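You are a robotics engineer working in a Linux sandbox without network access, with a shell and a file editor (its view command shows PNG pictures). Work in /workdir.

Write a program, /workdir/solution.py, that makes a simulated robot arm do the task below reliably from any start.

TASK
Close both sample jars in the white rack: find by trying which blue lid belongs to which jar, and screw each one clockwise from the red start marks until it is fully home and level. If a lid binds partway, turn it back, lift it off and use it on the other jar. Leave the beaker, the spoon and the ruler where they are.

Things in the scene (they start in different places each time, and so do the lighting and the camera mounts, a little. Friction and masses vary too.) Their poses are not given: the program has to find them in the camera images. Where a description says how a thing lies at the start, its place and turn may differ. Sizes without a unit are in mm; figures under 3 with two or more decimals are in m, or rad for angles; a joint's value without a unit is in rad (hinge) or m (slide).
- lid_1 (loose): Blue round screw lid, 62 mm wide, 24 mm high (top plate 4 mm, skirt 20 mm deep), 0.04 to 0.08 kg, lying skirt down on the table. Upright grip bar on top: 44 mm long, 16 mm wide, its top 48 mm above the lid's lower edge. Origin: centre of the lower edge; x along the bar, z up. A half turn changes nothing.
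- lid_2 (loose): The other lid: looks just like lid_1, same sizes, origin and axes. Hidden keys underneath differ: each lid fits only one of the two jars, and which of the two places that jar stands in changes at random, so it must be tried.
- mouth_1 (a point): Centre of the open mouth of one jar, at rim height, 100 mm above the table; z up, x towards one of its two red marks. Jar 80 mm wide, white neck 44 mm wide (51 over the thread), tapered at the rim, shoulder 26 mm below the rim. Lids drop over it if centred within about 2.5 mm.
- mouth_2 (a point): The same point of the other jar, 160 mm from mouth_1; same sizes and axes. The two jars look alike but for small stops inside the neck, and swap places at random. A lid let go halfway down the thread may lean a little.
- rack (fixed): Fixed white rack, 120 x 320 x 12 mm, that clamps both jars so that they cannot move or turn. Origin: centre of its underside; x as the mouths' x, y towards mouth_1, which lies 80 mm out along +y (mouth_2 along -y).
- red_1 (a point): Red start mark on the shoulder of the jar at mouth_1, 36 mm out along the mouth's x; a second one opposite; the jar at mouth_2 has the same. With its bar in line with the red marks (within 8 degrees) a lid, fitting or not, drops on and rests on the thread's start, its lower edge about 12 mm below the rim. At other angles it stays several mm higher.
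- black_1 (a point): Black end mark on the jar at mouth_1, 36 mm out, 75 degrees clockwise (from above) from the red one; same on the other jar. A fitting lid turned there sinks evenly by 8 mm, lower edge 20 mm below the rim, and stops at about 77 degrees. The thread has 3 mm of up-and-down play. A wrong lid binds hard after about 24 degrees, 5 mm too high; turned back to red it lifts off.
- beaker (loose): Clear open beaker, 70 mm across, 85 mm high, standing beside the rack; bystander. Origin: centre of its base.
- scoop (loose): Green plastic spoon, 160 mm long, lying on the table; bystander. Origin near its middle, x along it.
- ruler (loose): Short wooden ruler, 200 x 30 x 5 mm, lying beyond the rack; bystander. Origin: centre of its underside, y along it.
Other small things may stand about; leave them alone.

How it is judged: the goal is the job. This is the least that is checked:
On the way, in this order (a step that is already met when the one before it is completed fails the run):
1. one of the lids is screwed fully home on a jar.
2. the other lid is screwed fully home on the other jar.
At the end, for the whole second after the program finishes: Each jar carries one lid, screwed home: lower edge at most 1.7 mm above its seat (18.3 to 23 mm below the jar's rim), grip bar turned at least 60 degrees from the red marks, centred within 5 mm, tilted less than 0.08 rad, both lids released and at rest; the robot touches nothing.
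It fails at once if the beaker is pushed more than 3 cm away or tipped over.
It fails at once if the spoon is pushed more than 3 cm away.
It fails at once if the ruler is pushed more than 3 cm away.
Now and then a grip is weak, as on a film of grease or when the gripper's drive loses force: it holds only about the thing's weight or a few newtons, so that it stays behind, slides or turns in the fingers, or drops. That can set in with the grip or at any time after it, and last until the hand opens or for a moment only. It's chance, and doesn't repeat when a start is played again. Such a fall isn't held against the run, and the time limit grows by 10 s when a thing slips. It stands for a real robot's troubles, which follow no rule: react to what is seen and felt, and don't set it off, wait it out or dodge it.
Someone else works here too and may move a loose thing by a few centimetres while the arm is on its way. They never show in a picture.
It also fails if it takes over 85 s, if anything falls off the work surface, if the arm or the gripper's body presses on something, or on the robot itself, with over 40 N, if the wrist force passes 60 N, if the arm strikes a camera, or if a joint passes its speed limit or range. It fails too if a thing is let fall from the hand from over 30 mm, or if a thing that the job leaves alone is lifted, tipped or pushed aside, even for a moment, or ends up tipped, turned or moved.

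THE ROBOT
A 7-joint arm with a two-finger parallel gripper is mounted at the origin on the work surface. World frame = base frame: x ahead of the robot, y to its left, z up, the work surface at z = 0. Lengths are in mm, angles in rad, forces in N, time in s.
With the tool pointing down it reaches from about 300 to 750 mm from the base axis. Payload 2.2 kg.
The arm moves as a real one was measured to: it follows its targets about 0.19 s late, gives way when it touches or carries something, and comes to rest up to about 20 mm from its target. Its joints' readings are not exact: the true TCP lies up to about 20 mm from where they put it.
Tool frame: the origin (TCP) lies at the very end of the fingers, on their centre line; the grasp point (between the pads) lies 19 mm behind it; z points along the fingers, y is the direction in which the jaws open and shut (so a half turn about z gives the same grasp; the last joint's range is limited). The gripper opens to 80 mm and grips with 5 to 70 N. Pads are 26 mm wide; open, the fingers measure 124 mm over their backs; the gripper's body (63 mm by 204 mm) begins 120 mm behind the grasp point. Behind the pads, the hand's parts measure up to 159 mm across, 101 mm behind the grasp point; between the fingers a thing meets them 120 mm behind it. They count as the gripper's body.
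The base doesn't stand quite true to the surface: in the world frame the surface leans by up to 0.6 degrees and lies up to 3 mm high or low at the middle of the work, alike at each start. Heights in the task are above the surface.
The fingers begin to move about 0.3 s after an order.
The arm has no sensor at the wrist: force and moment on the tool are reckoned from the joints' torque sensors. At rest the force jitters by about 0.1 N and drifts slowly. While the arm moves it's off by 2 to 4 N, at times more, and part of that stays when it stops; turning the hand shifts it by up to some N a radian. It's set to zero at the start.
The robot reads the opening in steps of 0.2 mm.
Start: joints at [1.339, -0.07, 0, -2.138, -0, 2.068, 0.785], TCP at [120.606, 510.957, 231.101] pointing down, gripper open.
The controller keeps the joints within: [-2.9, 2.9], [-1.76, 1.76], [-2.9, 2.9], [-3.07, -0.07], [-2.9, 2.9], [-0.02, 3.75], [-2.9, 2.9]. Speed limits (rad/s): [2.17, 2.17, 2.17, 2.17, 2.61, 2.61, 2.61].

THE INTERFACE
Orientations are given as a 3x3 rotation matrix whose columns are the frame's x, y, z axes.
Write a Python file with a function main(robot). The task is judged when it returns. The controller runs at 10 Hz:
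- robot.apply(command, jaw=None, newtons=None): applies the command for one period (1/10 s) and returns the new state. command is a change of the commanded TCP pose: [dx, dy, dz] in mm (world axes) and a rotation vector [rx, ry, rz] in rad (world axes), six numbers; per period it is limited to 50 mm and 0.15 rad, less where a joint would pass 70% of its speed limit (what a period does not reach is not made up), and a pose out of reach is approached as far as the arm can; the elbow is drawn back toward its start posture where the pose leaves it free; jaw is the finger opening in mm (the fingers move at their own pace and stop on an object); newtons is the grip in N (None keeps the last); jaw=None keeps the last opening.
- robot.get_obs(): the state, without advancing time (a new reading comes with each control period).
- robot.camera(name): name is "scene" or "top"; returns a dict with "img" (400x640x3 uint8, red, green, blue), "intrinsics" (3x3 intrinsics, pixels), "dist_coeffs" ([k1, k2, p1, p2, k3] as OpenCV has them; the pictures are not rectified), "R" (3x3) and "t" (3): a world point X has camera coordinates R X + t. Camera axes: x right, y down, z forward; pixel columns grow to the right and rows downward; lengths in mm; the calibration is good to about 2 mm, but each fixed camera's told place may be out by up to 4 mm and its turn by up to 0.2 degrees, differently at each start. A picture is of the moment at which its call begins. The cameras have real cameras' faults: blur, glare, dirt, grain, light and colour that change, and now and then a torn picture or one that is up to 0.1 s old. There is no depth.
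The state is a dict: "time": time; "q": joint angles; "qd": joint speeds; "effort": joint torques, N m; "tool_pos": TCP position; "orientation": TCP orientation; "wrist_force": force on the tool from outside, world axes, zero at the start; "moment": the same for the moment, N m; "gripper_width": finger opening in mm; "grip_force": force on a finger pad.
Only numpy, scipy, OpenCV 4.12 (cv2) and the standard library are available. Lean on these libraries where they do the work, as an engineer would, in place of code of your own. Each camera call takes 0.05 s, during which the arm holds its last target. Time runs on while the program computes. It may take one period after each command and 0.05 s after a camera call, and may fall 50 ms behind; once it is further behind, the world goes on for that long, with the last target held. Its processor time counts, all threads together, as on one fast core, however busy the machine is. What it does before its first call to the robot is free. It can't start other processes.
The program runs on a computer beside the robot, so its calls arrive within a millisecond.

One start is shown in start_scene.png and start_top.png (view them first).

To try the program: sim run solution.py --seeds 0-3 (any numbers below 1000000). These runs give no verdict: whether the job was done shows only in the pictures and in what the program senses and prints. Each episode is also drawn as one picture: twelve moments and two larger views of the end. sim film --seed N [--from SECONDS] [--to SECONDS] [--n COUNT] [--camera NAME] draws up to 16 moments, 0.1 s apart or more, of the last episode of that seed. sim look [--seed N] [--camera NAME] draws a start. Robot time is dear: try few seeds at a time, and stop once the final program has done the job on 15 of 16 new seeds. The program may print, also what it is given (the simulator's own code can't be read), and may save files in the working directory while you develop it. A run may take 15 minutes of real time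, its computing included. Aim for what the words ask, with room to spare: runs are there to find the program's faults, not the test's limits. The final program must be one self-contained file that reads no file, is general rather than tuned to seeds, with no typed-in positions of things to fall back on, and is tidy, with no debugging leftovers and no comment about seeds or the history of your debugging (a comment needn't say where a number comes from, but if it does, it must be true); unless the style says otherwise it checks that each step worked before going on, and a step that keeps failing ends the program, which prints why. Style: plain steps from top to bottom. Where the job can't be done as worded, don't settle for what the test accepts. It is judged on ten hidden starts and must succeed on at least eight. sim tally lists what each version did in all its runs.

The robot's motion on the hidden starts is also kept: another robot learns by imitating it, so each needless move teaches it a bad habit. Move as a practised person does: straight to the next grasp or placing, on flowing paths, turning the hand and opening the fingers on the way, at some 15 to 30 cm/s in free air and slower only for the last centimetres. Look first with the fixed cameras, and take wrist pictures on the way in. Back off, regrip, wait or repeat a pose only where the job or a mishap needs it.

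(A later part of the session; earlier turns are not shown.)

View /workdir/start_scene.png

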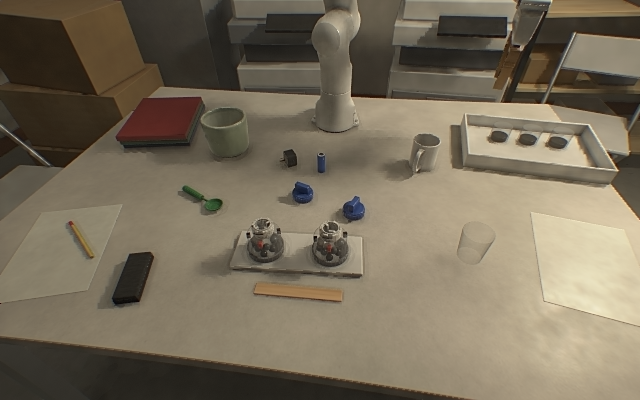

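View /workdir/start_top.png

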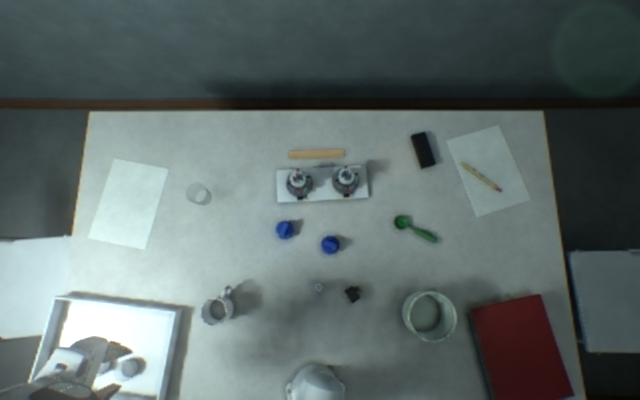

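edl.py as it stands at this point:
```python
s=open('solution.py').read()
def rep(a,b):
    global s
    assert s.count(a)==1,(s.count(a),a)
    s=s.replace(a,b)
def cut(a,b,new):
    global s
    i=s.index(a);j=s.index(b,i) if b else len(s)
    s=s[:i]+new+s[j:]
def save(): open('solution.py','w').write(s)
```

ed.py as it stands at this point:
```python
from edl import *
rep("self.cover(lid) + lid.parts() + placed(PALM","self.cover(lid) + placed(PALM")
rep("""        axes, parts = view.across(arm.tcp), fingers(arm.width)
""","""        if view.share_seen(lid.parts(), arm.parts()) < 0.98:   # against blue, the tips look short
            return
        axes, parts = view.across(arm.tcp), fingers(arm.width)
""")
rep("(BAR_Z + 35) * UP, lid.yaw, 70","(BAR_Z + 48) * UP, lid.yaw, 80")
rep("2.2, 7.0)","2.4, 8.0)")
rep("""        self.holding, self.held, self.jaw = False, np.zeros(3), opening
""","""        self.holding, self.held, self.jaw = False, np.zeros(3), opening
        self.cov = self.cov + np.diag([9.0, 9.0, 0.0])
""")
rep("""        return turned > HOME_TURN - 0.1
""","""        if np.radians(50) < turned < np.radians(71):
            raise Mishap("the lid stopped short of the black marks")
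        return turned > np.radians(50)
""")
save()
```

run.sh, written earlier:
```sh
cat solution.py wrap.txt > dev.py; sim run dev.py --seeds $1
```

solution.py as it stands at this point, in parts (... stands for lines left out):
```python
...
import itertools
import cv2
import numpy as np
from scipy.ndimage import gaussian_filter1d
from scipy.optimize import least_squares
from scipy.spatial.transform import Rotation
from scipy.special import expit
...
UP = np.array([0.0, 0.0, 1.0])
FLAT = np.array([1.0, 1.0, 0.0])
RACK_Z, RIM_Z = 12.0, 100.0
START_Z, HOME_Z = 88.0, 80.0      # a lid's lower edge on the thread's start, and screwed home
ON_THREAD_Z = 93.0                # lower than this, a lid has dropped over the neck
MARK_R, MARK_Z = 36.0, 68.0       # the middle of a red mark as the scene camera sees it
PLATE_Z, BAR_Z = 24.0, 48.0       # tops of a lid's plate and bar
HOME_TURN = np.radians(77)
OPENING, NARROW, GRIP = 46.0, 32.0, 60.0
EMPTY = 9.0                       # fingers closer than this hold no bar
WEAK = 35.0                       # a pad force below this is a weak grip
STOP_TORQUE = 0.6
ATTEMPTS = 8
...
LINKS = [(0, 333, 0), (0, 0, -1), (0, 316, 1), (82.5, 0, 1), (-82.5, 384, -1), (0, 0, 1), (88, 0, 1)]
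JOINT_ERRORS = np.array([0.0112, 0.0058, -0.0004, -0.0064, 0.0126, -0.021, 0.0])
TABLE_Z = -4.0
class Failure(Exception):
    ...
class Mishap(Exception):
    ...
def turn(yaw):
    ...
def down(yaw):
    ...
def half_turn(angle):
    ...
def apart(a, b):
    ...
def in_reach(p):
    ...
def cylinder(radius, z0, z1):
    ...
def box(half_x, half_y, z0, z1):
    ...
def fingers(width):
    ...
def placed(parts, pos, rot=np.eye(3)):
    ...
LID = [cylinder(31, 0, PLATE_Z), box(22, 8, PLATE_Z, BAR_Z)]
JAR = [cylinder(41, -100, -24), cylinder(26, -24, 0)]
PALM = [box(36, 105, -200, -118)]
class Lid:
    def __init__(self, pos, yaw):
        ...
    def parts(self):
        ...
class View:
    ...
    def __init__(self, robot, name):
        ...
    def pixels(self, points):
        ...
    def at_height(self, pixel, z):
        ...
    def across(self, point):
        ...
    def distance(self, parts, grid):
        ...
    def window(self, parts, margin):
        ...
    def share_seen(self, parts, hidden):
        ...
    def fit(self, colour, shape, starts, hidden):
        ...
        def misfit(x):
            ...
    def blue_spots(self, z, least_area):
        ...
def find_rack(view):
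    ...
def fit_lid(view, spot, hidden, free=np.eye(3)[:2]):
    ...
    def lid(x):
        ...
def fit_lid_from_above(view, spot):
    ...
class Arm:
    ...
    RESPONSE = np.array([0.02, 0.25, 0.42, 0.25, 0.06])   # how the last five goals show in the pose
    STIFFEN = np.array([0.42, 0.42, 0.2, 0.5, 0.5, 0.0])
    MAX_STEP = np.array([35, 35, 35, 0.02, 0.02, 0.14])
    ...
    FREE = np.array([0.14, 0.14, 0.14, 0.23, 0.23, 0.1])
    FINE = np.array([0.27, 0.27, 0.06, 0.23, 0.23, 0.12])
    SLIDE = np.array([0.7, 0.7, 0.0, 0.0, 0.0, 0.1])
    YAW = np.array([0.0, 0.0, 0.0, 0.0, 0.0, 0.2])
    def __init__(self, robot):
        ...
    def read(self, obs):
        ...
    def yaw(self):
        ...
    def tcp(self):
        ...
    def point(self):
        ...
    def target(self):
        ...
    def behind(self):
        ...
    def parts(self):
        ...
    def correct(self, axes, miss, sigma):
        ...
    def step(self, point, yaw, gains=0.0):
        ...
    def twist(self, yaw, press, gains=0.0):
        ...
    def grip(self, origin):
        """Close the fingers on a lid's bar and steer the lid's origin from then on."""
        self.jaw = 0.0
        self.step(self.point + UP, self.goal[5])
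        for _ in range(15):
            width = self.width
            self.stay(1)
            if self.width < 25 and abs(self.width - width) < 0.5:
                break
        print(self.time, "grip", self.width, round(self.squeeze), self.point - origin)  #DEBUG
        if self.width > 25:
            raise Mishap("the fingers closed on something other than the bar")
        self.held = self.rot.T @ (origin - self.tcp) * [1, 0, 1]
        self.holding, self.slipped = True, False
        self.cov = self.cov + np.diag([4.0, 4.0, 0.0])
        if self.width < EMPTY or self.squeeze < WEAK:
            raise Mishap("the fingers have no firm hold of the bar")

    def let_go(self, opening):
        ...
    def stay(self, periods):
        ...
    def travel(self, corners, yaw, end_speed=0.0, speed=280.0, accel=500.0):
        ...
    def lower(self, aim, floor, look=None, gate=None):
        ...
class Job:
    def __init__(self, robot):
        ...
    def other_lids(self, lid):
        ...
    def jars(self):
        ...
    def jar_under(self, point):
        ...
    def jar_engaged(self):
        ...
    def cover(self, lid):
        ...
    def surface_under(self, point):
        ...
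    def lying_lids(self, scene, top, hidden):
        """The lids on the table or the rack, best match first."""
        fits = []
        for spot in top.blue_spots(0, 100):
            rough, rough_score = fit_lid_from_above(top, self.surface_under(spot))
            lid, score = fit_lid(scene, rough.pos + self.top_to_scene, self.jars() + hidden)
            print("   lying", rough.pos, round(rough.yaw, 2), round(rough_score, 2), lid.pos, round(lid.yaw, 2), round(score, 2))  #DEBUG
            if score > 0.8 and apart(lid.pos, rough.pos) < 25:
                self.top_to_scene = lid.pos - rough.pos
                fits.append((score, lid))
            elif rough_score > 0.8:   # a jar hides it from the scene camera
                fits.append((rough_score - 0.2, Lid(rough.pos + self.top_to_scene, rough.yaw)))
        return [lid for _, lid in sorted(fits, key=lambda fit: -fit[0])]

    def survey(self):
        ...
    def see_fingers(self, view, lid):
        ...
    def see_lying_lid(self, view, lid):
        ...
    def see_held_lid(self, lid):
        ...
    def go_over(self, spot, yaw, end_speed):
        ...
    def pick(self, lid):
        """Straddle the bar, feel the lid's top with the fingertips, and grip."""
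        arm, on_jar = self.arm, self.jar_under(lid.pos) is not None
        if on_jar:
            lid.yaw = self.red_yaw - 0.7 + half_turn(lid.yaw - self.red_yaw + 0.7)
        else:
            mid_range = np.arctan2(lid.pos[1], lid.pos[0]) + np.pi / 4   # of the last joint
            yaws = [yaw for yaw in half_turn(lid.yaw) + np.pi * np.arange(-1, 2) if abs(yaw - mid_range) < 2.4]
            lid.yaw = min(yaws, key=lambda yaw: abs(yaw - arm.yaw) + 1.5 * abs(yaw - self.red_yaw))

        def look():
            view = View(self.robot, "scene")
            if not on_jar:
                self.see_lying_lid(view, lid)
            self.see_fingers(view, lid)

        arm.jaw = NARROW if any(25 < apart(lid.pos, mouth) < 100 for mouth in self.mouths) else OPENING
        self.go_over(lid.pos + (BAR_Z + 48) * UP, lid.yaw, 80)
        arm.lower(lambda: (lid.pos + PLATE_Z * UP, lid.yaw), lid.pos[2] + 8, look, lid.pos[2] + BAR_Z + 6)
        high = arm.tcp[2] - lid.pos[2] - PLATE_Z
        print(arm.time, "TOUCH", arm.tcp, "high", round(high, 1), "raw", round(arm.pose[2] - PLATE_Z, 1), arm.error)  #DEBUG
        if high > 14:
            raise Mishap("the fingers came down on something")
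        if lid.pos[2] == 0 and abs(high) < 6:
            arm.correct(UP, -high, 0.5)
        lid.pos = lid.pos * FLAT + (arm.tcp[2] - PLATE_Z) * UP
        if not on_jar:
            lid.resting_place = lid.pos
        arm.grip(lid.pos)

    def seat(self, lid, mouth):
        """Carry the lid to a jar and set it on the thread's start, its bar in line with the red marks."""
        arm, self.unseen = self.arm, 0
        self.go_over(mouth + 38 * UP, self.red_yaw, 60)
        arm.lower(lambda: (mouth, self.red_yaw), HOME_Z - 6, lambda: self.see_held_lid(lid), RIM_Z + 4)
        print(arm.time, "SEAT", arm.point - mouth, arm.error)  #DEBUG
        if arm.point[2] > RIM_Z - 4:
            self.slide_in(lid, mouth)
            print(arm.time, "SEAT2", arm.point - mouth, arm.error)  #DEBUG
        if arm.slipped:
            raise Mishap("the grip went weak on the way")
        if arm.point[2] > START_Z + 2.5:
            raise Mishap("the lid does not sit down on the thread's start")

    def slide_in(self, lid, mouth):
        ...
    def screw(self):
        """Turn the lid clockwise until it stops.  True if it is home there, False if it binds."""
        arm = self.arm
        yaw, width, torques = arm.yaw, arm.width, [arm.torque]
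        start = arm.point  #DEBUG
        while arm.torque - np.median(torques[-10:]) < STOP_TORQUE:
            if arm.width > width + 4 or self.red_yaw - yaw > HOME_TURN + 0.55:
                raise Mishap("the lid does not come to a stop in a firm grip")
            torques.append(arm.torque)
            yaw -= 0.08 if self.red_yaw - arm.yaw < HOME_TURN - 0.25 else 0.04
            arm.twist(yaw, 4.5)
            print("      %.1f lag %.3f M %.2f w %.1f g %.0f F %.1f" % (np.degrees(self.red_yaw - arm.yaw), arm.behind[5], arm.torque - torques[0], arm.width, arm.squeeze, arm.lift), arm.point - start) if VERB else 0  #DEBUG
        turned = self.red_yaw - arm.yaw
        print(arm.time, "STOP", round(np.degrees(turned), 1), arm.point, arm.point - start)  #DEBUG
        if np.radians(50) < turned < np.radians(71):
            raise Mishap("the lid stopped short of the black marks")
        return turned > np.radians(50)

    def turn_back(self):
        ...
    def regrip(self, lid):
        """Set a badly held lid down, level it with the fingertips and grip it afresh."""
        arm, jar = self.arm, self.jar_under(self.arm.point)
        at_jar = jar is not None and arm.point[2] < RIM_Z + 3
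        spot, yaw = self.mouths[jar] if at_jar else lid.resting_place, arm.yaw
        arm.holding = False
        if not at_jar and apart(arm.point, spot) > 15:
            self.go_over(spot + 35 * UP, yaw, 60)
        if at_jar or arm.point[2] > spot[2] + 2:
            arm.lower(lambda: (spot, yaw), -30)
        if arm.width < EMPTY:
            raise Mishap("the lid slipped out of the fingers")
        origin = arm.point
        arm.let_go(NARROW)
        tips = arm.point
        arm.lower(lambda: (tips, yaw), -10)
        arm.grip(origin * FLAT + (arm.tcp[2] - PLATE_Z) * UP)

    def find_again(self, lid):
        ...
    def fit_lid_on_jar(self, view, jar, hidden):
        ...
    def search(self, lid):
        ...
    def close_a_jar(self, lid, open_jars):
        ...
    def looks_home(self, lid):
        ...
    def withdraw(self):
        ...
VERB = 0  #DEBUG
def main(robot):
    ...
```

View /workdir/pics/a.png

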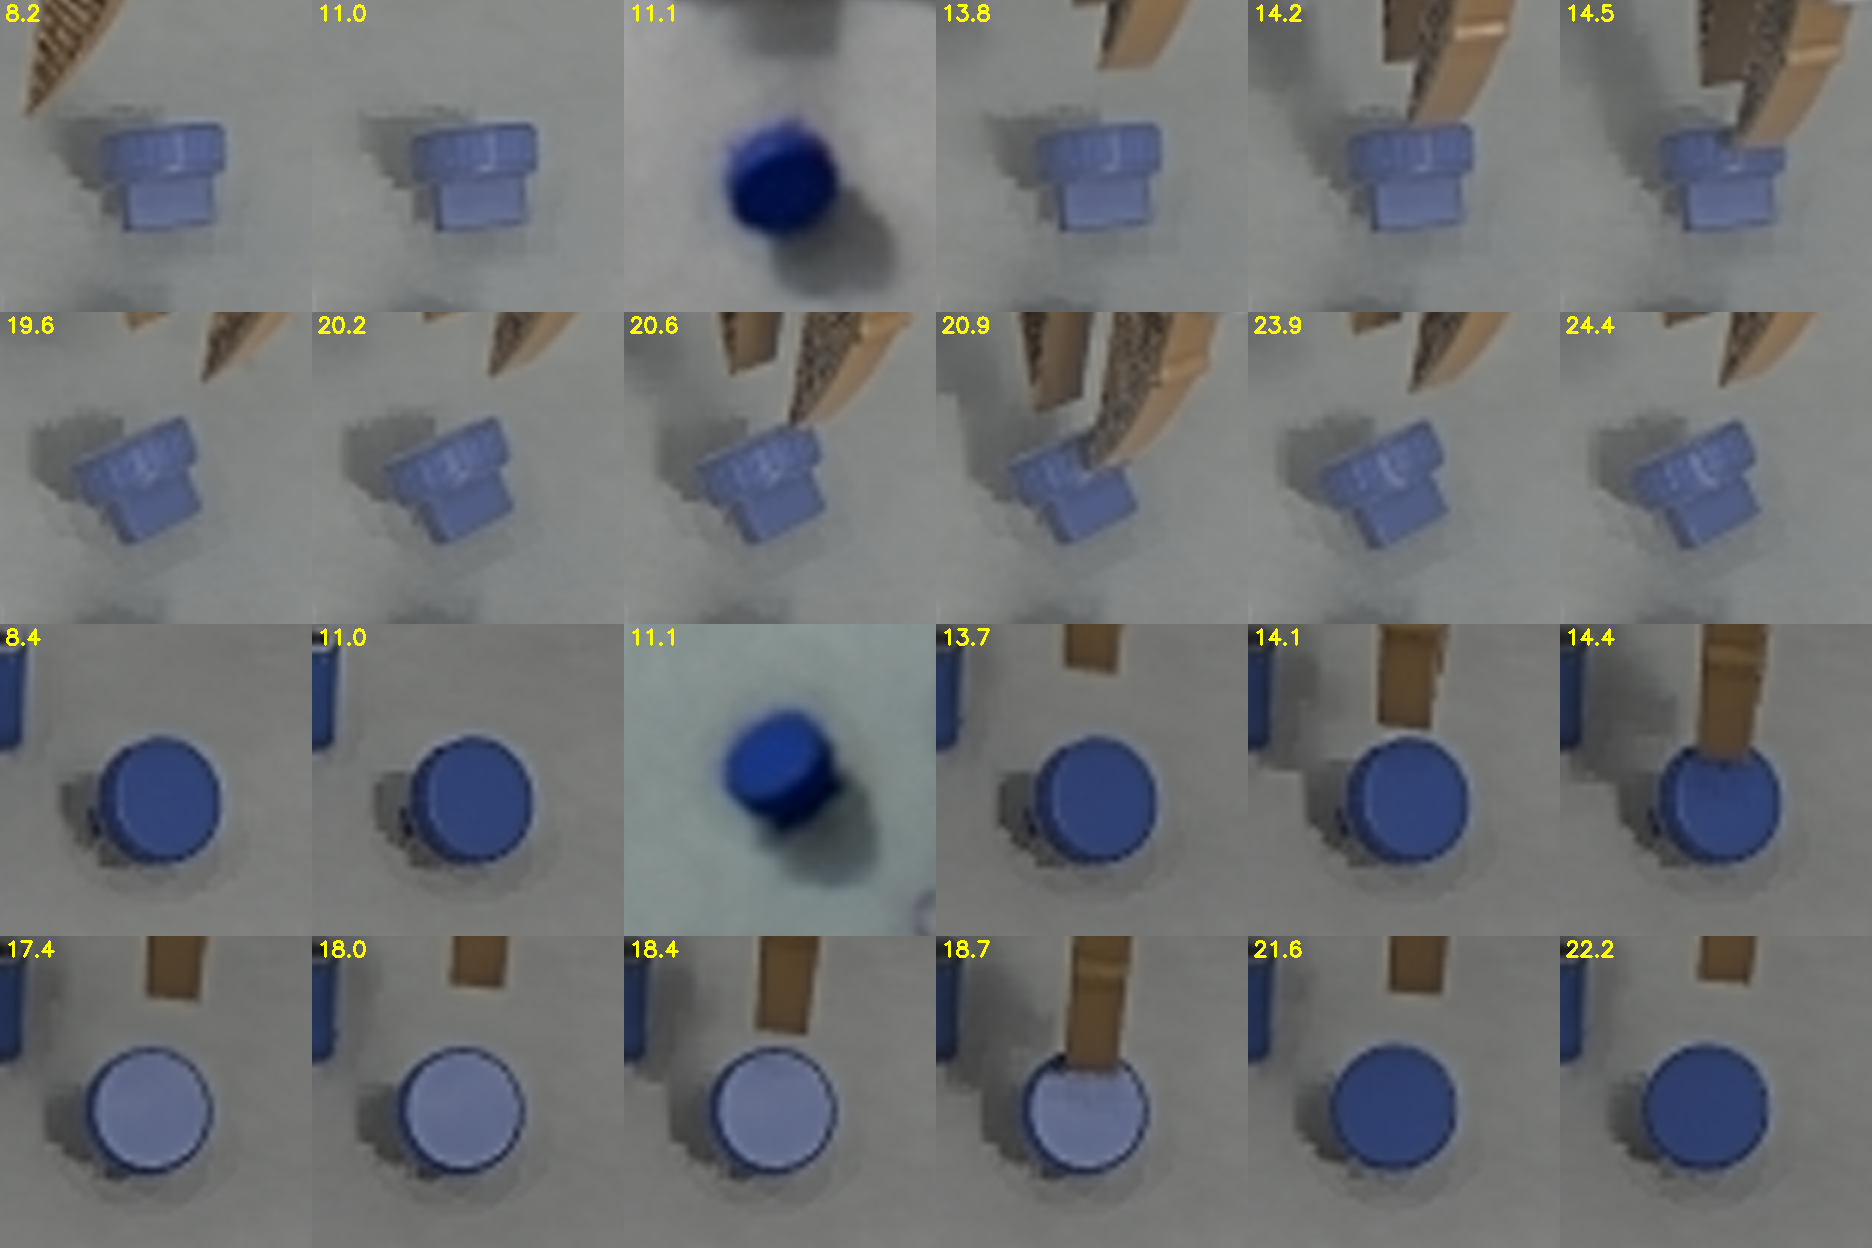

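```bash
cd /workdir; cat > ed.py <<'E'
from edl import *
rep("        self.step(self.point + UP, self.goal[5])\n","        self.step(self.target * FLAT + (self.point[2] + 1) * UP, self.goal[5])\n")
rep("""        tips = arm.point
        arm.lower(lambda: (tips, yaw), -10)
""","""        arm.lower(lambda: (origin + PLATE_Z * UP, yaw), -10)
""")
rep("""        arm, self.unseen = self.arm, 0
""","""        arm, self.unseen = self.arm, 0
        if arm.width > 16:
            raise Mishap("the bar is not square between the fingers")
""")
rep("""        arm.jaw = NARROW if""","""        def aim():
            if arm.tcp[2] < lid.pos[2] + PLATE_Z + 5:   # the fingers are slow to start
                arm.jaw = 0.0
            return lid.pos + PLATE_Z * UP, lid.yaw

        arm.jaw = NARROW if""")
rep("arm.lower(lambda: (lid.pos + PLATE_Z * UP, lid.yaw), lid.pos[2] + 8,","arm.lower(aim, lid.pos[2] + 12,")
rep("# a jar hides it from the scene camera","# something hides it from the scene camera")
rep("""        if np.radians(50) < turned""","""        print(f"The lid stops {np.degrees(turned):.0f} degrees from the red marks.")
        if np.radians(50) < turned""")
save()
E
python3 ed.py; cp solution.py work.py; grep -v '#DEBUG' work.py > solution.py; sed -i 's/cat solution.py/cat work.py/' run.sh; sed -i "s/solution.py/work.py/g" edl.py; sed -n '/^class Arm/,$p' solution.py
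```

```bash
cd /workdir; sh run.sh 20-27 | grep -v -e "held" -e fingers.*err -e "lying" -e "lid \[" -e "lid stops" -e drawn -e "^ *jars" -e printed -e slide
```

```text
class Arm:
    """Steers a point (the fingertips' middle, or the held lid's origin) and the hand's yaw.

    A pose is x, y, z, two small tilts and the yaw.  A PI loop makes up for friction and sag;
    `error` is what sight and touch say must be added to the joints' idea of the position.
    """
    RESPONSE = np.array([0.02, 0.25, 0.42, 0.25, 0.06])   # how the last five goals show in the pose
    STIFFEN = np.array([0.42, 0.42, 0.2, 0.5, 0.5, 0.0])
    MAX_STEP = np.array([35, 35, 35, 0.02, 0.02, 0.14])
    # Integral gains: in free air, when lining up, when sliding on the rim, and for the yaw alone.
    FREE = np.array([0.14, 0.14, 0.14, 0.23, 0.23, 0.1])
    FINE = np.array([0.27, 0.27, 0.06, 0.23, 0.23, 0.12])
    SLIDE = np.array([0.7, 0.7, 0.0, 0.0, 0.0, 0.1])
    YAW = np.array([0.0, 0.0, 0.0, 0.0, 0.0, 0.2])

    def __init__(self, robot):
        self.robot, self.pose = robot, np.zeros(6)
        self.read(robot.get_obs())
        self.goal, self.order, self.trim = self.pose, self.pose, np.zeros(6)
        self.goals = np.tile(self.pose, (len(self.RESPONSE), 1))
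        self.error, self.cov = np.zeros(3), np.diag([5.0, 5.0, 2.0]) ** 2
        self.held = np.zeros(3)
        self.jaw, self.holding, self.slipped = None, False, False

    def read(self, obs):
        frame, origin, shift, twist = Rotation.identity(), np.zeros(3), np.zeros(3), np.zeros(3)
        for (a, d, quarters), q, dq in zip(LINKS, obs["q"], JOINT_ERRORS):
            frame = frame * Rotation.from_euler("XZ", [quarters * np.pi / 2, q])
            origin = origin + frame.apply([a * np.cos(q), -a * np.sin(q), d])
            twist += frame.apply(UP) * dq
            shift += np.cross(frame.apply(UP) * dq, obs["tool_pos"] - origin)
        self.rot = Rotation.from_rotvec(twist).as_matrix() @ obs["orientation"]
        yaw = np.unwrap([self.pose[5], np.arctan2(self.rot[1, 0], self.rot[0, 0])])[1]
        last = self.pose
        self.pose = np.r_[obs["tool_pos"] + shift - TABLE_Z * UP, self.rot[1, 2], -self.rot[0, 2], yaw]
        self.velocity = (self.pose - last)[:3] * 10
        self.width, self.squeeze = obs["gripper_width"], obs["grip_force"]
        self.lift, self.torque = obs["wrist_force"][2], obs["moment"][2]

    @property
    def yaw(self):
        return self.pose[5]

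    @property
    def tcp(self):
        return self.pose[:3] + self.error

    @property
    def point(self):
        return self.tcp + self.rot @ self.held

    @property
    def target(self):
        return self.goal[:3] + self.error + down(self.goal[5]) @ self.held

    @property
    def behind(self):
        """How far the pose falls short of where it should be by now."""
        return self.RESPONSE @ self.goals - self.pose

    def parts(self):
        return placed(fingers(self.width) + PALM, self.tcp, self.rot)

    def correct(self, axes, miss, sigma):
        """Kalman update of `error`: the point was found `miss` further along the axes."""
        axes, cov = np.atleast_2d(axes), self.cov + np.diag([1.0, 1.0, 0.02])
        gain = cov @ axes.T @ np.linalg.inv(axes @ cov @ axes.T + sigma ** 2 * np.eye(len(axes)))
        self.error = self.error + gain @ np.atleast_1d(miss)
        self.cov = cov - gain @ axes @ cov

    def step(self, point, yaw, gains=0.0):
        """One control period towards a point and a yaw."""
        self.goal = np.r_[point - self.error - down(yaw) @ self.held, 0, 0, yaw]
        change = np.clip(self.goal + self.trim + self.STIFFEN * self.behind - self.order, -self.MAX_STEP, self.MAX_STEP)
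        old, new = (Rotation.from_rotvec(order[3:] * FLAT) * Rotation.from_rotvec(order[5] * UP)
                    for order in (self.order, self.order + change))
        self.read(self.robot.apply(np.r_[change[:3], (new * old.inv()).as_rotvec()], self.jaw, GRIP))
        self.order, self.goals = self.order + change, np.vstack([self.goal, self.goals[:-1]])
        self.trim = self.trim + gains * self.behind
        if self.holding and self.width < EMPTY:
            raise Mishap("the lid slipped out of the fingers")
        if self.holding and self.squeeze < WEAK:
            self.slipped = True
            if self.point[2] < RIM_Z + 3:   # low enough to be set down at once
                raise Mishap("the grip went weak")

    def twist(self, yaw, press, gains=0.0):
        """One period of turning, pressing down a little and otherwise going where the thread leads."""
        self.step((self.point + self.target) / 2 * FLAT + (self.point[2] - press) * UP, yaw, gains)

    def grip(self, origin):
        """Close the fingers on a lid's bar and steer the lid's origin from then on."""
        self.jaw = 0.0
        self.step(self.target * FLAT + (self.point[2] + 1) * UP, self.goal[5])
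        for _ in range(15):
            width = self.width
            self.stay(1)
            if self.width < 25 and abs(self.width - width) < 0.5:
                break
        if self.width > 25:
            raise Mishap("the fingers closed on something other than the bar")
        self.held = self.rot.T @ (origin - self.tcp) * [1, 0, 1]
        self.holding, self.slipped = True, False
        self.cov = self.cov + np.diag([4.0, 4.0, 0.0])
        if self.width < EMPTY or self.squeeze < WEAK:
            raise Mishap("the fingers have no firm hold of the bar")

    def let_go(self, opening):
        self.holding, self.held, self.jaw = False, np.zeros(3), opening
        self.cov = self.cov + np.diag([9.0, 9.0, 0.0])
        self.step(self.point, self.yaw)
        for _ in range(15):
            if self.width > 22:
                return
            self.stay(1)
        raise Failure("the fingers do not open")

    def stay(self, periods):
        for _ in range(periods):
            self.step(self.target, self.goal[5])

    def travel(self, corners, yaw, end_speed=0.0, speed=280.0, accel=500.0):
        """Follow straight legs with rounded corners, turning the hand on the way."""
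        corners = np.array([self.target, *corners])
        ends = np.r_[0, np.cumsum(np.linalg.norm(np.diff(corners, axis=0), axis=1) + 1e-3)]
        along = np.linspace(0, ends[-1], int(ends[-1]) + 3)
        path = np.transpose([np.interp(along, ends, c) for c in corners.T])
        path = np.pad(path, ((90, 90), (0, 0)), "reflect", reflect_type="odd")
        path = gaussian_filter1d(path, 22, axis=0)[90:-90]
        s = np.r_[0, np.cumsum(np.linalg.norm(np.diff(path, axis=0), axis=1) + 1e-6)]
        yaw0, lift = self.goal[5], self.lift
        speed = min(speed, max(s[-1], 20) / (abs(yaw - yaw0) + 1e-6))
        v = np.minimum(speed, np.sqrt(np.minimum(2 * accel * s, end_speed ** 2 + 2 * accel * (s[-1] - s))))
        t = np.r_[0, np.cumsum(2 * np.diff(s) / (v[1:] + v[:-1]))]
        for now in np.linspace(0, t[-1], int(np.ceil(t[-1] * 10)) + 1)[1:]:
            share = np.interp(now / t[-1], [0.1, 0.97], [0, 1])
            self.step(np.array([np.interp(now, t, c) for c in path.T]),
                      yaw0 + (yaw - yaw0) * share * share * (3 - 2 * share), self.FREE)
            if abs(self.lift - lift) > 18:
                raise Mishap("the hand caught on something")

    def lower(self, aim, floor, look=None, gate=None):
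        """Go down onto aim() = (point, yaw) until something is felt.

        Above the height `gate` it looks as it goes, and passes the gate only when in line.
        """
        forces, waited = [self.lift], 0
        for n in range(100):
            if look and n % 3 == 1 and self.point[2] > gate:
                look()
            spot, yaw = aim()
            off = apart(spot, self.point) + 25 * abs(yaw - self.yaw)
            sink = np.clip(0.2 * (self.target[2] - spot[2]), 2.4, 8.0)
            if gate and waited < 15 and self.point[2] > gate - 5 and off > 2 + 0.12 * (self.target[2] - spot[2]):
                sink = np.clip(0.25 * (self.target[2] - gate), 0.3, sink)
                waited += 1
            shift = (spot - self.target) * FLAT
            shift *= min(1.0, 12.0 / (np.linalg.norm(shift) + 1e-9))
            self.step(self.target + shift - sink * UP, self.goal[5] + np.clip(yaw - self.goal[5], -0.1, 0.1),
                      self.FINE * (self.point[2] > spot[2] - 3))
            push = self.lift - np.median(forces)
            if push > 8 or (self.velocity[2] > -7 and (push > 2.5 and self.behind[2] < -1.5 or self.behind[2] < -9)):
                return
            forces.append(self.lift)
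            if self.point[2] < floor:
                break
        raise Mishap("nothing was felt where it should have been")


# ------------------------------------------------------------------ the job

class Job:
    def __init__(self, robot):
        self.robot, self.arm = robot, Arm(robot)
        self.mouths, self.red_yaw, self.lids = [], 0.0, []
        self.top_to_scene = np.zeros(3)   # how the two cameras disagree about a place
        self.unseen = 0   # pictures in a row in which the held lid was not found

    def other_lids(self, lid):
        return [part for other in self.lids if other is not lid for part in other.parts()]

    def jars(self):
        return [part for mouth in self.mouths for part in placed(JAR, mouth)]

    def jar_under(self, point):
        return next((i for i, mouth in enumerate(self.mouths) if apart(mouth, point) < 25), None)

    def jar_engaged(self):
        """The jar over whose neck the held lid has dropped, if any."""
        return self.jar_under(self.arm.point) if self.arm.point[2] < ON_THREAD_Z else None

    def cover(self, lid):
        """All that may hide a lid, or the fingers next to it, from the scene camera."""
        return self.other_lids(lid) + (self.jars() if self.jar_under(lid.pos) is None else [])

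    def surface_under(self, point):
        x, y, _ = turn(-self.red_yaw) @ (point - np.mean(self.mouths, axis=0))
        return point * FLAT + (RACK_Z if abs(x) < 60 and abs(y) < 160 else 0.0) * UP

    def lying_lids(self, scene, top, hidden):
        """The lids on the table or the rack, best match first."""
        fits = []
        for spot in top.blue_spots(0, 100):
            rough, rough_score = fit_lid_from_above(top, self.surface_under(spot))
            lid, score = fit_lid(scene, rough.pos + self.top_to_scene, self.jars() + hidden)
            if score > 0.8 and apart(lid.pos, rough.pos) < 25:
                self.top_to_scene = lid.pos - rough.pos
                fits.append((score, lid))
            elif rough_score > 0.8:   # something hides it from the scene camera
                fits.append((rough_score - 0.2, Lid(rough.pos + self.top_to_scene, rough.yaw)))
        return [lid for _, lid in sorted(fits, key=lambda fit: -fit[0])]

    def survey(self):
        """Find the jars and the lids, and settle which lid goes first."""
        racks = []
        for _ in range(8):
            scene = View(self.robot, "scene")
            racks += [rack for rack in [find_rack(scene)] if rack is not None]
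            if len(racks) < 3:
                continue
            *centre, self.red_yaw = np.median(racks, axis=0)
            self.mouths = [centre + turn(self.red_yaw) @ [0, y, 0] for y in (80, -80)]
            found = self.lying_lids(scene, View(self.robot, "top"), [])[:2]
            if len(found) == 2 and apart(found[0].pos, found[1].pos) > 55:
                break
        else:
            raise Failure("the two jars and the two lids are not all to be seen")
        # The nearer lid goes first, unless a closed jar would hide the other from the camera.
        closed = self.jars() + [part for m in self.mouths for part in placed(LID, m * FLAT + HOME_Z * UP)]
        self.lids = sorted(found, key=lambda lid: (min(scene.share_seen(lid.parts(), closed), 0.6),
                                                   apart(lid.pos, self.arm.tcp)))

    def see_fingers(self, view, lid):
        arm = self.arm
        if view.share_seen(lid.parts(), arm.parts()) < 0.98:   # against blue, the tips look short
            return
        axes, parts = view.across(arm.tcp), fingers(arm.width)
        miss, score = view.fit(view.orange, lambda x: placed(parts, arm.tcp + x @ axes, arm.rot),
                               list(itertools.product((0, -10, 10), repeat=2)),
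                               self.cover(lid) + placed(PALM, arm.tcp, arm.rot))
        if score > 0.65:
            arm.correct(axes, miss, 1.0 + 0.012 * np.linalg.norm(arm.velocity))

    def see_lying_lid(self, view, lid):
        """Follow a lid on the table, which may have been moved."""
        hidden = self.cover(lid) + self.arm.parts()
        clear = view.share_seen(lid.parts(), self.arm.parts()) > 0.95
        shift, score = view.fit(view.blue, lambda x: placed(lid.parts(), np.r_[x, 0]), [(0, 0)], hidden)
        if score > 0.8 and np.linalg.norm(shift) < 10:
            if clear and view.share_seen(lid.parts(), hidden) > 0.6:
                lid.pos = lid.pos + np.r_[shift, 0]
            return
        spots = [spot for spot in view.blue_spots(lid.pos[2], 40) if apart(spot, lid.pos) < 80]
        seen, score = max((fit_lid(view, spot, hidden) for spot in spots + [lid.pos]), key=lambda fit: fit[1])
        if score > 0.8 and apart(seen.pos, lid.pos) > 8:
            lid.pos = seen.pos
            if view.share_seen(seen.parts(), self.arm.parts()) > 0.9:
                lid.yaw += half_turn(seen.yaw - lid.yaw)

    def see_held_lid(self, lid):
        arm, view = self.arm, View(self.robot, "scene")
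        axes = view.across(arm.point)
        miss, score = view.fit(view.blue, lambda x: placed(LID, arm.point + x @ axes, turn(arm.yaw)),
                               [(0, up) for up in (0, 10, -10, -20)], arm.parts() + self.other_lids(lid))
        self.unseen = 0 if score > 0.7 else self.unseen + 1
        if self.unseen > 2:
            raise Mishap("the lid is not to be seen in the fingers")
        if self.unseen:
            return
        if np.linalg.norm(miss) > 5:   # taken to be off-centre along its bar, until touch says otherwise
            along = axes @ arm.rot[:, 0]
            arm.held = arm.held + [along @ miss / (along @ along), 0, 0]
            miss = miss - along * (along @ miss) / (along @ along)
        arm.correct(axes, miss, 0.7 + 0.012 * np.linalg.norm(arm.velocity))

    def go_over(self, spot, yaw, end_speed):
        """Up, across and down to a spot, clear of the jars."""
        start = self.arm.target
        line = np.linspace(start, spot, 30)
        passes_lid = any(lid.pos[2] > 50 and apart(p, lid.pos) < 90 for lid in self.lids for p in line)
        cruise = max(165.0 if passes_lid else 145.0, spot[2] + 10)
        room = min(apart(start, mouth) for mouth in self.mouths) - 95
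        lean = np.clip(room / (apart(start, spot) + 1e-6), 0, 0.3)
        rise = [(start + lean * (spot - start)) * FLAT + cruise * UP] if start[2] < cruise else []
        legs = rise + [spot * FLAT + cruise * UP] if apart(start, spot) > 20 else []
        self.arm.travel(legs + [spot], yaw, end_speed)

    def pick(self, lid):
        """Straddle the bar, feel the lid's top with the fingertips, and grip."""
        arm, on_jar = self.arm, self.jar_under(lid.pos) is not None
        if on_jar:
            lid.yaw = self.red_yaw - 0.7 + half_turn(lid.yaw - self.red_yaw + 0.7)
        else:
            mid_range = np.arctan2(lid.pos[1], lid.pos[0]) + np.pi / 4   # of the last joint
            yaws = [yaw for yaw in half_turn(lid.yaw) + np.pi * np.arange(-1, 2) if abs(yaw - mid_range) < 2.4]
            lid.yaw = min(yaws, key=lambda yaw: abs(yaw - arm.yaw) + 1.5 * abs(yaw - self.red_yaw))

        def look():
            view = View(self.robot, "scene")
            if not on_jar:
                self.see_lying_lid(view, lid)
            self.see_fingers(view, lid)

        def aim():
            if arm.tcp[2] < lid.pos[2] + PLATE_Z + 5:   # the fingers are slow to start
                arm.jaw = 0.0
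            return lid.pos + PLATE_Z * UP, lid.yaw

        arm.jaw = NARROW if any(25 < apart(lid.pos, mouth) < 100 for mouth in self.mouths) else OPENING
        self.go_over(lid.pos + (BAR_Z + 48) * UP, lid.yaw, 80)
        arm.lower(aim, lid.pos[2] + 12, look, lid.pos[2] + BAR_Z + 6)
        high = arm.tcp[2] - lid.pos[2] - PLATE_Z
        if high > 14:
            raise Mishap("the fingers came down on something")
        if lid.pos[2] == 0 and abs(high) < 6:
            arm.correct(UP, -high, 0.5)
        lid.pos = lid.pos * FLAT + (arm.tcp[2] - PLATE_Z) * UP
        if not on_jar:
            lid.resting_place = lid.pos
        arm.grip(lid.pos)

    def seat(self, lid, mouth):
        """Carry the lid to a jar and set it on the thread's start, its bar in line with the red marks."""
        arm, self.unseen = self.arm, 0
        if arm.width > 16:
            raise Mishap("the bar is not square between the fingers")
        self.go_over(mouth + 38 * UP, self.red_yaw, 60)
        arm.lower(lambda: (mouth, self.red_yaw), HOME_Z - 6, lambda: self.see_held_lid(lid), RIM_Z + 4)
        if arm.point[2] > RIM_Z - 4:
            self.slide_in(lid, mouth)
        if arm.slipped:
            raise Mishap("the grip went weak on the way")
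        if arm.point[2] > START_Z + 2.5:
            raise Mishap("the lid does not sit down on the thread's start")

    def slide_in(self, lid, mouth):
        """Slide a lid that stands on the rim to the middle, then in widening circles, until it drops."""
        arm, trim = self.arm, self.arm.trim
        if arm.point[2] > RIM_Z + 1.5:   # it hangs lower in the fingers than was thought
            arm.held = arm.held + [0, 0, arm.point[2] - RIM_Z + 1]
        self.see_held_lid(lid)
        rim = arm.point[2]
        for n in range(35):
            circle = turn(0.45 * n) @ [max(0.0, 0.18 * (n - 8)), 0, 0]
            arm.step(mouth * FLAT + circle + (rim - 4) * UP, self.red_yaw, arm.SLIDE)
            if arm.point[2] < rim - 2:
                break
        arm.trim = trim
        spot = arm.point * FLAT + RIM_Z * UP
        arm.lower(lambda: (spot, self.red_yaw), HOME_Z - 6)

    def screw(self):
        """Turn the lid clockwise until it stops.  True if it is home there, False if it binds."""
        arm = self.arm
        yaw, width, torques = arm.yaw, arm.width, [arm.torque]
        while arm.torque - np.median(torques[-10:]) < STOP_TORQUE:
            if arm.width > width + 4 or self.red_yaw - yaw > HOME_TURN + 0.55:
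                raise Mishap("the lid does not come to a stop in a firm grip")
            torques.append(arm.torque)
            yaw -= 0.08 if self.red_yaw - arm.yaw < HOME_TURN - 0.25 else 0.04
            arm.twist(yaw, 4.5)
        turned = self.red_yaw - arm.yaw
        print(f"The lid stops {np.degrees(turned):.0f} degrees from the red marks.")
        if np.radians(50) < turned < np.radians(71):
            raise Mishap("the lid stopped short of the black marks")
        return turned > np.radians(50)

    def turn_back(self):
        """Turn a lid that binds back to the red marks."""
        arm = self.arm
        width = arm.width
        for yaw in np.minimum(arm.yaw + 0.1 * np.arange(1, 22), self.red_yaw):
            arm.twist(yaw, 0.0, arm.YAW)
            if arm.width > width + 2:
                break
            if arm.yaw > self.red_yaw - 0.08:
                return
        raise Mishap("the lid does not turn back to the red marks")

    def regrip(self, lid):
        """Set a badly held lid down, level it with the fingertips and grip it afresh."""
        arm, jar = self.arm, self.jar_under(self.arm.point)
        at_jar = jar is not None and arm.point[2] < RIM_Z + 3
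        spot, yaw = self.mouths[jar] if at_jar else lid.resting_place, arm.yaw
        arm.holding = False
        if not at_jar and apart(arm.point, spot) > 15:
            self.go_over(spot + 35 * UP, yaw, 60)
        if at_jar or arm.point[2] > spot[2] + 2:
            arm.lower(lambda: (spot, yaw), -30)
        if arm.width < EMPTY:
            raise Mishap("the lid slipped out of the fingers")
        origin = arm.point
        arm.let_go(NARROW)
        arm.lower(lambda: (origin + PLATE_Z * UP, yaw), -10)
        arm.grip(origin * FLAT + (arm.tcp[2] - PLATE_Z) * UP)

    def find_again(self, lid):
        """Open the hand, take it out of the way and see where a lost lid has got to."""
        arm, jar = self.arm, self.jar_under(self.arm.point)
        arm.let_go(OPENING)
        under_hand = self.surface_under(arm.tcp)
        arm.travel([arm.target * FLAT + max(arm.target[2], 120 if jar is None else 185) * UP], arm.goal[5])
        view = View(self.robot, "scene")
        hidden = self.other_lids(lid) + arm.parts()
        if jar is None:
            seen, score = fit_lid(view, under_hand, hidden + self.jars())
            score *= apart(seen.pos, under_hand) < 40 and view.share_seen(seen.parts(), self.jars()) > 0.8
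        else:
            seen, score = self.fit_lid_on_jar(view, jar, hidden)
        if score < 0.85:
            seen = self.search(lid)
        lid.pos, lid.yaw = seen.pos, seen.yaw

    def fit_lid_on_jar(self, view, jar, hidden):
        return fit_lid(view, self.mouths[jar] * FLAT + START_Z * UP, hidden, UP[None])

    def search(self, lid):
        """Swing the arm out of the top camera's way and look for the lid with both cameras."""
        side = 1.0 if self.arm.tcp[1] > np.mean(self.mouths, axis=0)[1] else -1.0
        self.go_over(turn(side) @ [480, 0, 220], side * 0.5, 0)
        others = [other.pos for other in self.lids if other is not lid]
        for _ in range(4):
            scene, top = View(self.robot, "scene"), View(self.robot, "top")
            for spot in top.blue_spots(START_Z, 100):
                jar = self.jar_under(spot)
                if jar is not None and all(apart(spot, pos) > 45 for pos in others):
                    seen, score = self.fit_lid_on_jar(scene, jar, self.other_lids(lid))
                    if score > 0.7:
                        return seen
            for seen in self.lying_lids(scene, top, self.other_lids(lid)):
                if all(apart(seen.pos, pos) > 50 for pos in others):
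                    return seen
        raise Failure("the lid is not to be found lying skirt down")

    def close_a_jar(self, lid, open_jars):
        """Try the lid on the open jars, the nearer first.  Returns the jar that it closed."""
        arm, troubled, binds_on = self.arm, False, None
        jars = sorted(open_jars, key=lambda jar: apart(self.mouths[jar], lid.pos))
        for _ in range(ATTEMPTS):
            try:
                if troubled and arm.holding and arm.width > EMPTY:
                    self.regrip(lid)
                elif troubled:
                    self.find_again(lid)
                troubled = False
                if not arm.holding:
                    self.pick(lid)
                jar = self.jar_engaged()
                if jar is not None and jar == binds_on:
                    self.turn_back()
                    jar = None
                if jar is None:
                    jar = jars[-1] if jars[0] == binds_on else jars[0]
                    self.seat(lid, self.mouths[jar])
                if self.screw():
                    lid.pos, lid.yaw = self.mouths[jar] * FLAT + HOME_Z * UP, self.red_yaw - HOME_TURN
                    arm.let_go(OPENING)
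                    return jar
                # Binding on the last jar left points to a crooked grip.
                troubled = len(jars) == 1 or binds_on is not None
                binds_on, reason = jar, "it binds"
            except Mishap as mishap:
                print(f"Mishap: {mishap}.")
                troubled, reason = True, mishap
        raise Failure(f"a lid is not home after {ATTEMPTS} attempts ({reason})")

    def looks_home(self, lid):
        """Whether the released lid sits low on its jar with its bar towards the black marks."""
        view = View(self.robot, "scene")
        seen, score = fit_lid(view, lid.pos, self.arm.parts() + self.other_lids(lid), UP[None])
        return score > 0.7 and seen.pos[2] < HOME_Z + 4.5 and abs(half_turn(seen.yaw - lid.yaw)) < 0.4

    def withdraw(self):
        self.arm.travel([self.arm.target + 80 * UP], self.arm.goal[5])
        self.arm.stay(2)


def main(robot):
    job = Job(robot)
    try:
        job.survey()
        first, second = job.lids
        first_jar = job.close_a_jar(first, [0, 1])
        second_jar = job.close_a_jar(second, [1 - first_jar])
        job.withdraw()
        for lid, jar in ((first, first_jar), (second, second_jar)):
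            if not any(job.looks_home(lid) for _ in range(3)):
                print("A lid does not look home; screwing it on again.")
                job.close_a_jar(lid, [jar])
                job.withdraw()
                if not any(job.looks_home(lid) for _ in range(3)):
                    raise Failure("a lid felt home twice but does not look it")
        print("Both jars are closed.")
    except (Failure, Mishap) as reason:
        print(f"Stopped: {reason}.")
```

```text
seed 20: ran (28.7 s)
  peaks (forces smoothed over 0.04 s; joint_speed as a share of its limit): {'wrist_N': 8.34, 'joint_speed': 0.64}; upsets: ['lid_1 was moved 26 mm at 2.4 s']
       lid moved [-20.9  15.4   0. ] -0.021261292802727816 0.92
    5.7 TOUCH [490.9  -3.8  23.6] high -0.4 raw -0.3 [ 1.6 -3.6 -0.1]
    6.2 grip 13.617 60 [ 2.5  2.  24.7]
    9.75 SEAT [ -1.    0.  -11.5] [ 3.6 -3.4  0.3]
    Mishap: the grip went weak.
       at 10.15 [669.   41.   87.5] 15.453 6.72373386376421
    12.45 grip 13.005 58 [ 3.1  1.8 25. ]
    14.35 STOP 79.4 [672.3  43.8  80.4] [ 1.9  0.4 -5.4]
    19.2 TOUCH [ 471.1 -126.1   22.9] high -1.1 raw -1.3 [ 3.2 -1.2  0.3]
    19.7 grip 12.699 60 [ 3.8 -0.4 24.8]
    23.4 SEAT [  0.3   0.1 -11.8] [ 4.6 -3.6  0.9]
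    25.7 STOP 83.4 [ 676.5 -116.5   80.9] [ 3.1  3.2 -7.3]
    FINAL z 75.7 yaw 77 s 0.90 [ 3.9 -0.1  0. ]
    FINAL z 76.9 yaw 77 s 0.92 [2.7 1.  0. ]
    Both jars are closed.
    data/r_219628_7047.pkl
seed 21: ran (32.4 s, 0.05 s of it while the program computed)
  peaks (forces smoothed over 0.04 s; joint_speed as a share of its limit): {'wrist_N': 7.22, 'joint_speed': 0.59}
    4.55 TOUCH [540.2 251.3  25. ] high 1.0 raw 0.8 [-2.6 -3.8  0.3]
    5.15 grip 13.770000000000001 60 [ 0.2  1.5 24.1]
    9.8 SEAT [ -1.   -0.1 -12.7] [-4.6 -2.3 -0.7]
    10.8 STOP 32.9 [670.5 -21.3  85. ] [-0.3 -3.  -2.2]
    15.0 SEAT [  0.5   0.1 -13.2] [-3.8 -3.  -0.7]
    17.2 STOP 81.2 [ 638.3 -177.8   79.8] [-1.9 -3.1 -7. ]
    21.85 TOUCH [ 387.  -195.2   21.6] high -2.4 raw -1.6 [-0.1  0.  -0.8]
    22.35 grip 13.770000000000001 60 [ 3.8  0.2 24.6]
    27.15 SEAT [ -0.1  -0.6 -11.8] [ 1.  -2.7  0.8]
    29.35 STOP 81.3 [674.7 -18.1  81.2] [ 3.   0.7 -7. ]
    FINAL z 77.9 yaw 78 s 0.89 [ 2.8 -0.6  0. ]
    FINAL z 77.3 yaw 74 s 0.88 [ 2.5 -0.3  0. ]
    Both jars are closed.
    data/r_219634_5029.pkl
seed 22: ran (33.2 s)
  peaks (forces smoothed over 0.04 s; joint_speed as a share of its limit): {'wrist_N': 8.52, 'joint_speed': 0.51}
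    4.65 TOUCH [499.5 158.9  24.3] high 0.3 raw 0.0 [-1.8 -0.4  0.2]
    5.25 grip 13.770000000000001 60 [ 0.5  2.2 24.4]
    9.15 SEAT [ -0.4   2.1 -12.4] [-1.4  1.5 -0. ]
    10.05 STOP 30.1 [630.2  23.2  85.8] [ 1.1  1.1 -1.8]
    14.35 SEAT [ -0.2   0.8 -12.8] [ 0.5  0.6 -0. ]
    16.45 STOP 79.3 [ 644.6 -139.3   80.3] [ 2.  -0.7 -6.9]
    20.8 TOUCH [ 474.1 -277.    22.8] high -1.2 raw -1.2 [-1.8  3.  -0. ]
    21.4 grip 14.841 17 [ 3.1 -0.3 24.1]
    Mishap: the fingers have no firm hold of the bar.
       at 21.4 [ 474.3 -274.4   -0.4] 14.841 17.05111734606671
    23.2 grip 12.852 60 [ 1.8 -2.5 24.3]
    28.1 SEAT [ -2.2  -0.7 -12.2] [3.6 1.4 0.7]
    30.2 STOP 79.5 [632.8  26.3  81.9] [ 5.5  7.  -5.9]
    FINAL z 79.0 yaw 78 s 0.85 [ 1.4 -0.2  0. ]
    FINAL z 79.1 yaw 76 s 0.77 [ 1.  -0.7  0. ]
    Both jars are closed.
    data/r_219651_13114.pkl
seed 23: ran (26.3 s)
  peaks (forces smoothed over 0.04 s; joint_speed as a share of its limit): {'wrist_N': 6.37, 'joint_speed': 0.49}; upsets: ['lid_1 was moved 27 mm at 1.6 s']
       lid moved [20.6 17.   0. ] -0.03645607082326707 0.91
    4.65 TOUCH [453.9 178.9  24. ] high 0.0 raw -0.0 [-0.1 -0.1  0. ]
    5.15 grip 13.770000000000001 60 [ 2.4  1.1 24.1]
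    8.85 SEAT [  0.9   0.6 -12. ] [0.8 0.2 0. ]
    11.15 STOP 82.8 [583.7  72.2  80.7] [ 2.5  1.4 -7.2]
    15.7 TOUCH [ 522.2 -204.7   23.3] high -0.7 raw -0.7 [-1.8  1.8  0. ]
    16.2 grip 13.617 60 [ 3.6  0.7 24.7]
    21.1 SEAT [ -0.5  -0.2 -11.4] [-2.2  1.1  0.4]
    23.3 STOP 80.9 [611.1 227.4  81.8] [ 1.   0.3 -6.8]
    FINAL z 76.7 yaw 75 s 0.93 [ 3.7 -0.1  0. ]
    FINAL z 76.7 yaw 76 s 0.87 [ 3.2 -0.9  0. ]
    Both jars are closed.
    data/r_219623_12729.pkl
seed 24: ran (32.45 s)
  peaks (forces smoothed over 0.04 s; joint_speed as a share of its limit): {'wrist_N': 6.57, 'joint_speed': 0.6}; upsets: ['lid_1 was moved 35 mm at 2.0 s']
       lid moved [-31.2 -14.5   0. ] -0.025868655896404302 0.94
    5.3 TOUCH [485.1 101.4  23.3] high -0.7 raw -0.2 [ 2.6 -0.9 -0.5]
    5.7 grip 13.770000000000001 60 [ 3.8  1.9 24.6]
    9.4 SEAT [  0.1   2.  -11.9] [3.2 0.4 0.2]
    10.3 STOP 31.0 [653.5   3.8  85.9] [ 0.  -1.4 -2.3]
    14.75 SEAT [  0.2   0.7 -12.4] [3.8 0.2 0.2]
    16.95 STOP 81.0 [ 656.5 -155.9   80.4] [ 2.6  0.1 -7.2]
    22.1 TOUCH [ 403.3 -202.7   23. ] high -1.0 raw -1.2 [2.  2.7 0.2]
    22.6 grip 13.617 60 [ 3.1 -0.7 24.5]
    27.35 SEAT [ -0.8  -0.2 -11.5] [3.9 0.5 0.8]
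    29.45 STOP 79.3 [655.4   4.4  81.5] [ 2.8  1.2 -6.9]
    FINAL z 77.8 yaw 75 s 0.89 [ 3.3 -0.3  0. ]
    FINAL z 77.3 yaw 74 s 0.92 [ 2.7 -0.4  0. ]
    Both jars are closed.
    data/r_219686_10698.pkl
seed 25: ran (30.4 s)
  peaks (forces smoothed over 0.04 s; joint_speed as a share of its limit): {'wrist_N': 7.84, 'joint_speed': 0.53}
    4.65 TOUCH [465.4 188.3  23.3] high -0.7 raw 0.2 [ 4.5 -4.3 -0.9]
    5.05 grip 13.770000000000001 61 [ 3.   1.8 24. ]
    9.35 SEAT [  0.1   1.4 -12.5] [ 3.3 -2.7 -0.2]
    10.25 STOP 29.8 [623.8 -40.9  85.4] [-0.3 -0.9 -2.1]
    14.45 SEAT [  0.4   0.8 -12.9] [ 3.  -2.4 -0.2]
    16.55 STOP 79.3 [ 614.6 -199.5   80.1] [ 1.2  0.6 -7. ]
    21.2 TOUCH [ 410.9 -126.5   22.6] high -1.4 raw -1.1 [ 3.3 -1.8 -0.2]
    21.6 grip 13.617 60 [ 4.8  0.3 24.5]
    25.3 SEAT [  0.4  -1.1 -11.8] [ 4.  -2.6  0.7]
    27.4 STOP 78.9 [625.7 -40.3  81. ] [ 1.3  2.  -7.2]
    FINAL z 76.8 yaw 77 s 0.95 [3.1 1.  0. ]
    FINAL z 77.7 yaw 75 s 0.93 [ 1.9 -0.6  0. ]
    Both jars are closed.
    data/r_219687_13984.pkl
seed 26: ran (30.75 s)
  peaks (forces smoothed over 0.04 s; joint_speed as a share of its limit): {'wrist_N': 8.83, 'joint_speed': 0.65}
    4.35 TOUCH [400.9 170.1  23. ] high -1.0 raw -0.5 [ 2.6  1.4 -0.5]
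    4.95 grip 13.770000000000001 60 [ 2.2  1.  24.3]
    8.45 SEAT [ -0.1   0.  -12.1] [1.8 3.1 0.4]
    9.35 STOP 31.8 [545.3  88.5  85.8] [-0.5  0.6 -2.1]
    13.8 SEAT [ -1.6  -0.  -12.6] [2.  3.2 0.4]
    16.1 STOP 81.8 [561.9 -71.2  80.2] [-1.5 -0.2 -7.2]
    20.75 TOUCH [ 460.5 -216.9   23.1] high -0.9 raw -1.2 [4.6 5.4 0.4]
    21.25 grip 13.770000000000001 60 [ 2.3  0.5 24.2]
    25.45 SEAT [  0.6  -1.2 -11.6] [4.2 3.2 0.9]
    27.75 STOP 82.7 [545.8  87.   81.3] [-0.6  0.4 -7.1]
    FINAL z 76.9 yaw 87 s 0.93 [1.2 2.8 0. ]
    FINAL z 77.3 yaw 83 s 0.93 [ 2.4 -1.6  0. ]
    Both jars are closed.
    data/r_219697_11147.pkl
seed 27: ran (40.0 s)
  peaks (forces smoothed over 0.04 s; joint_speed as a share of its limit): {'wrist_N': 10.23, 'joint_speed': 0.59}; upsets: ['lid_1 was moved 32 mm at 2.2 s']
    5.25 TOUCH [467.8 -93.1  22.4] high -1.6 raw -1.1 [ 2.1  1.  -0.5]
    5.75 grip 13.770000000000001 61 [ 3.9  0.6 24.4]
    9.75 SEAT [  0.7  -0.3 -11.9] [4.7 1.4 1. ]
    10.65 STOP 31.8 [598.9 -79.   86. ] [ 0.8  1.  -2.2]
    Mishap: the lid is not to be seen in the fingers.
       at 13.45 [610.   80.7 114.6] 13.770000000000001 61.56756338663399
    18.1 grip 15.759000000000002 5 [ 3.4 -0.7 24. ]
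    Mishap: the fingers have no firm hold of the bar.
       at 18.1 [466.4 -94.2   0.4] 15.759000000000002 4.821352350991219
    19.8 grip 12.852 60 [ 4.  -0.7 24.1]
    23.7 SEAT [  0.9  -1.6 -11.5] [4.7 0.8 1. ]
    25.9 STOP 81.0 [610.7  78.7  81.5] [-0.3  0.5 -7. ]
       lid moved [-25.4  18.7   0. ] 0.05525927718433232 0.94
    30.7 TOUCH [458.   16.3  23.8] high -0.2 raw -1.1 [6.9 0.6 1. ]
    31.2 grip 12.852 60 [ 2.2  0.4 24.3]
    34.8 SEAT [  0.6  -0.2 -12. ] [6.5 1.2 1.1]
    37.0 STOP 81.4 [598.5 -79.6  80.6] [ 0.5  0.3 -7.4]
    FINAL z 78.1 yaw 78 s 0.89 [ 2.  -0.9  0. ]
    FINAL z 78.0 yaw 78 s 0.94 [2.  0.6 0. ]
    Both jars are closed.
    data/r_219719_12901.pkl
8 run
```

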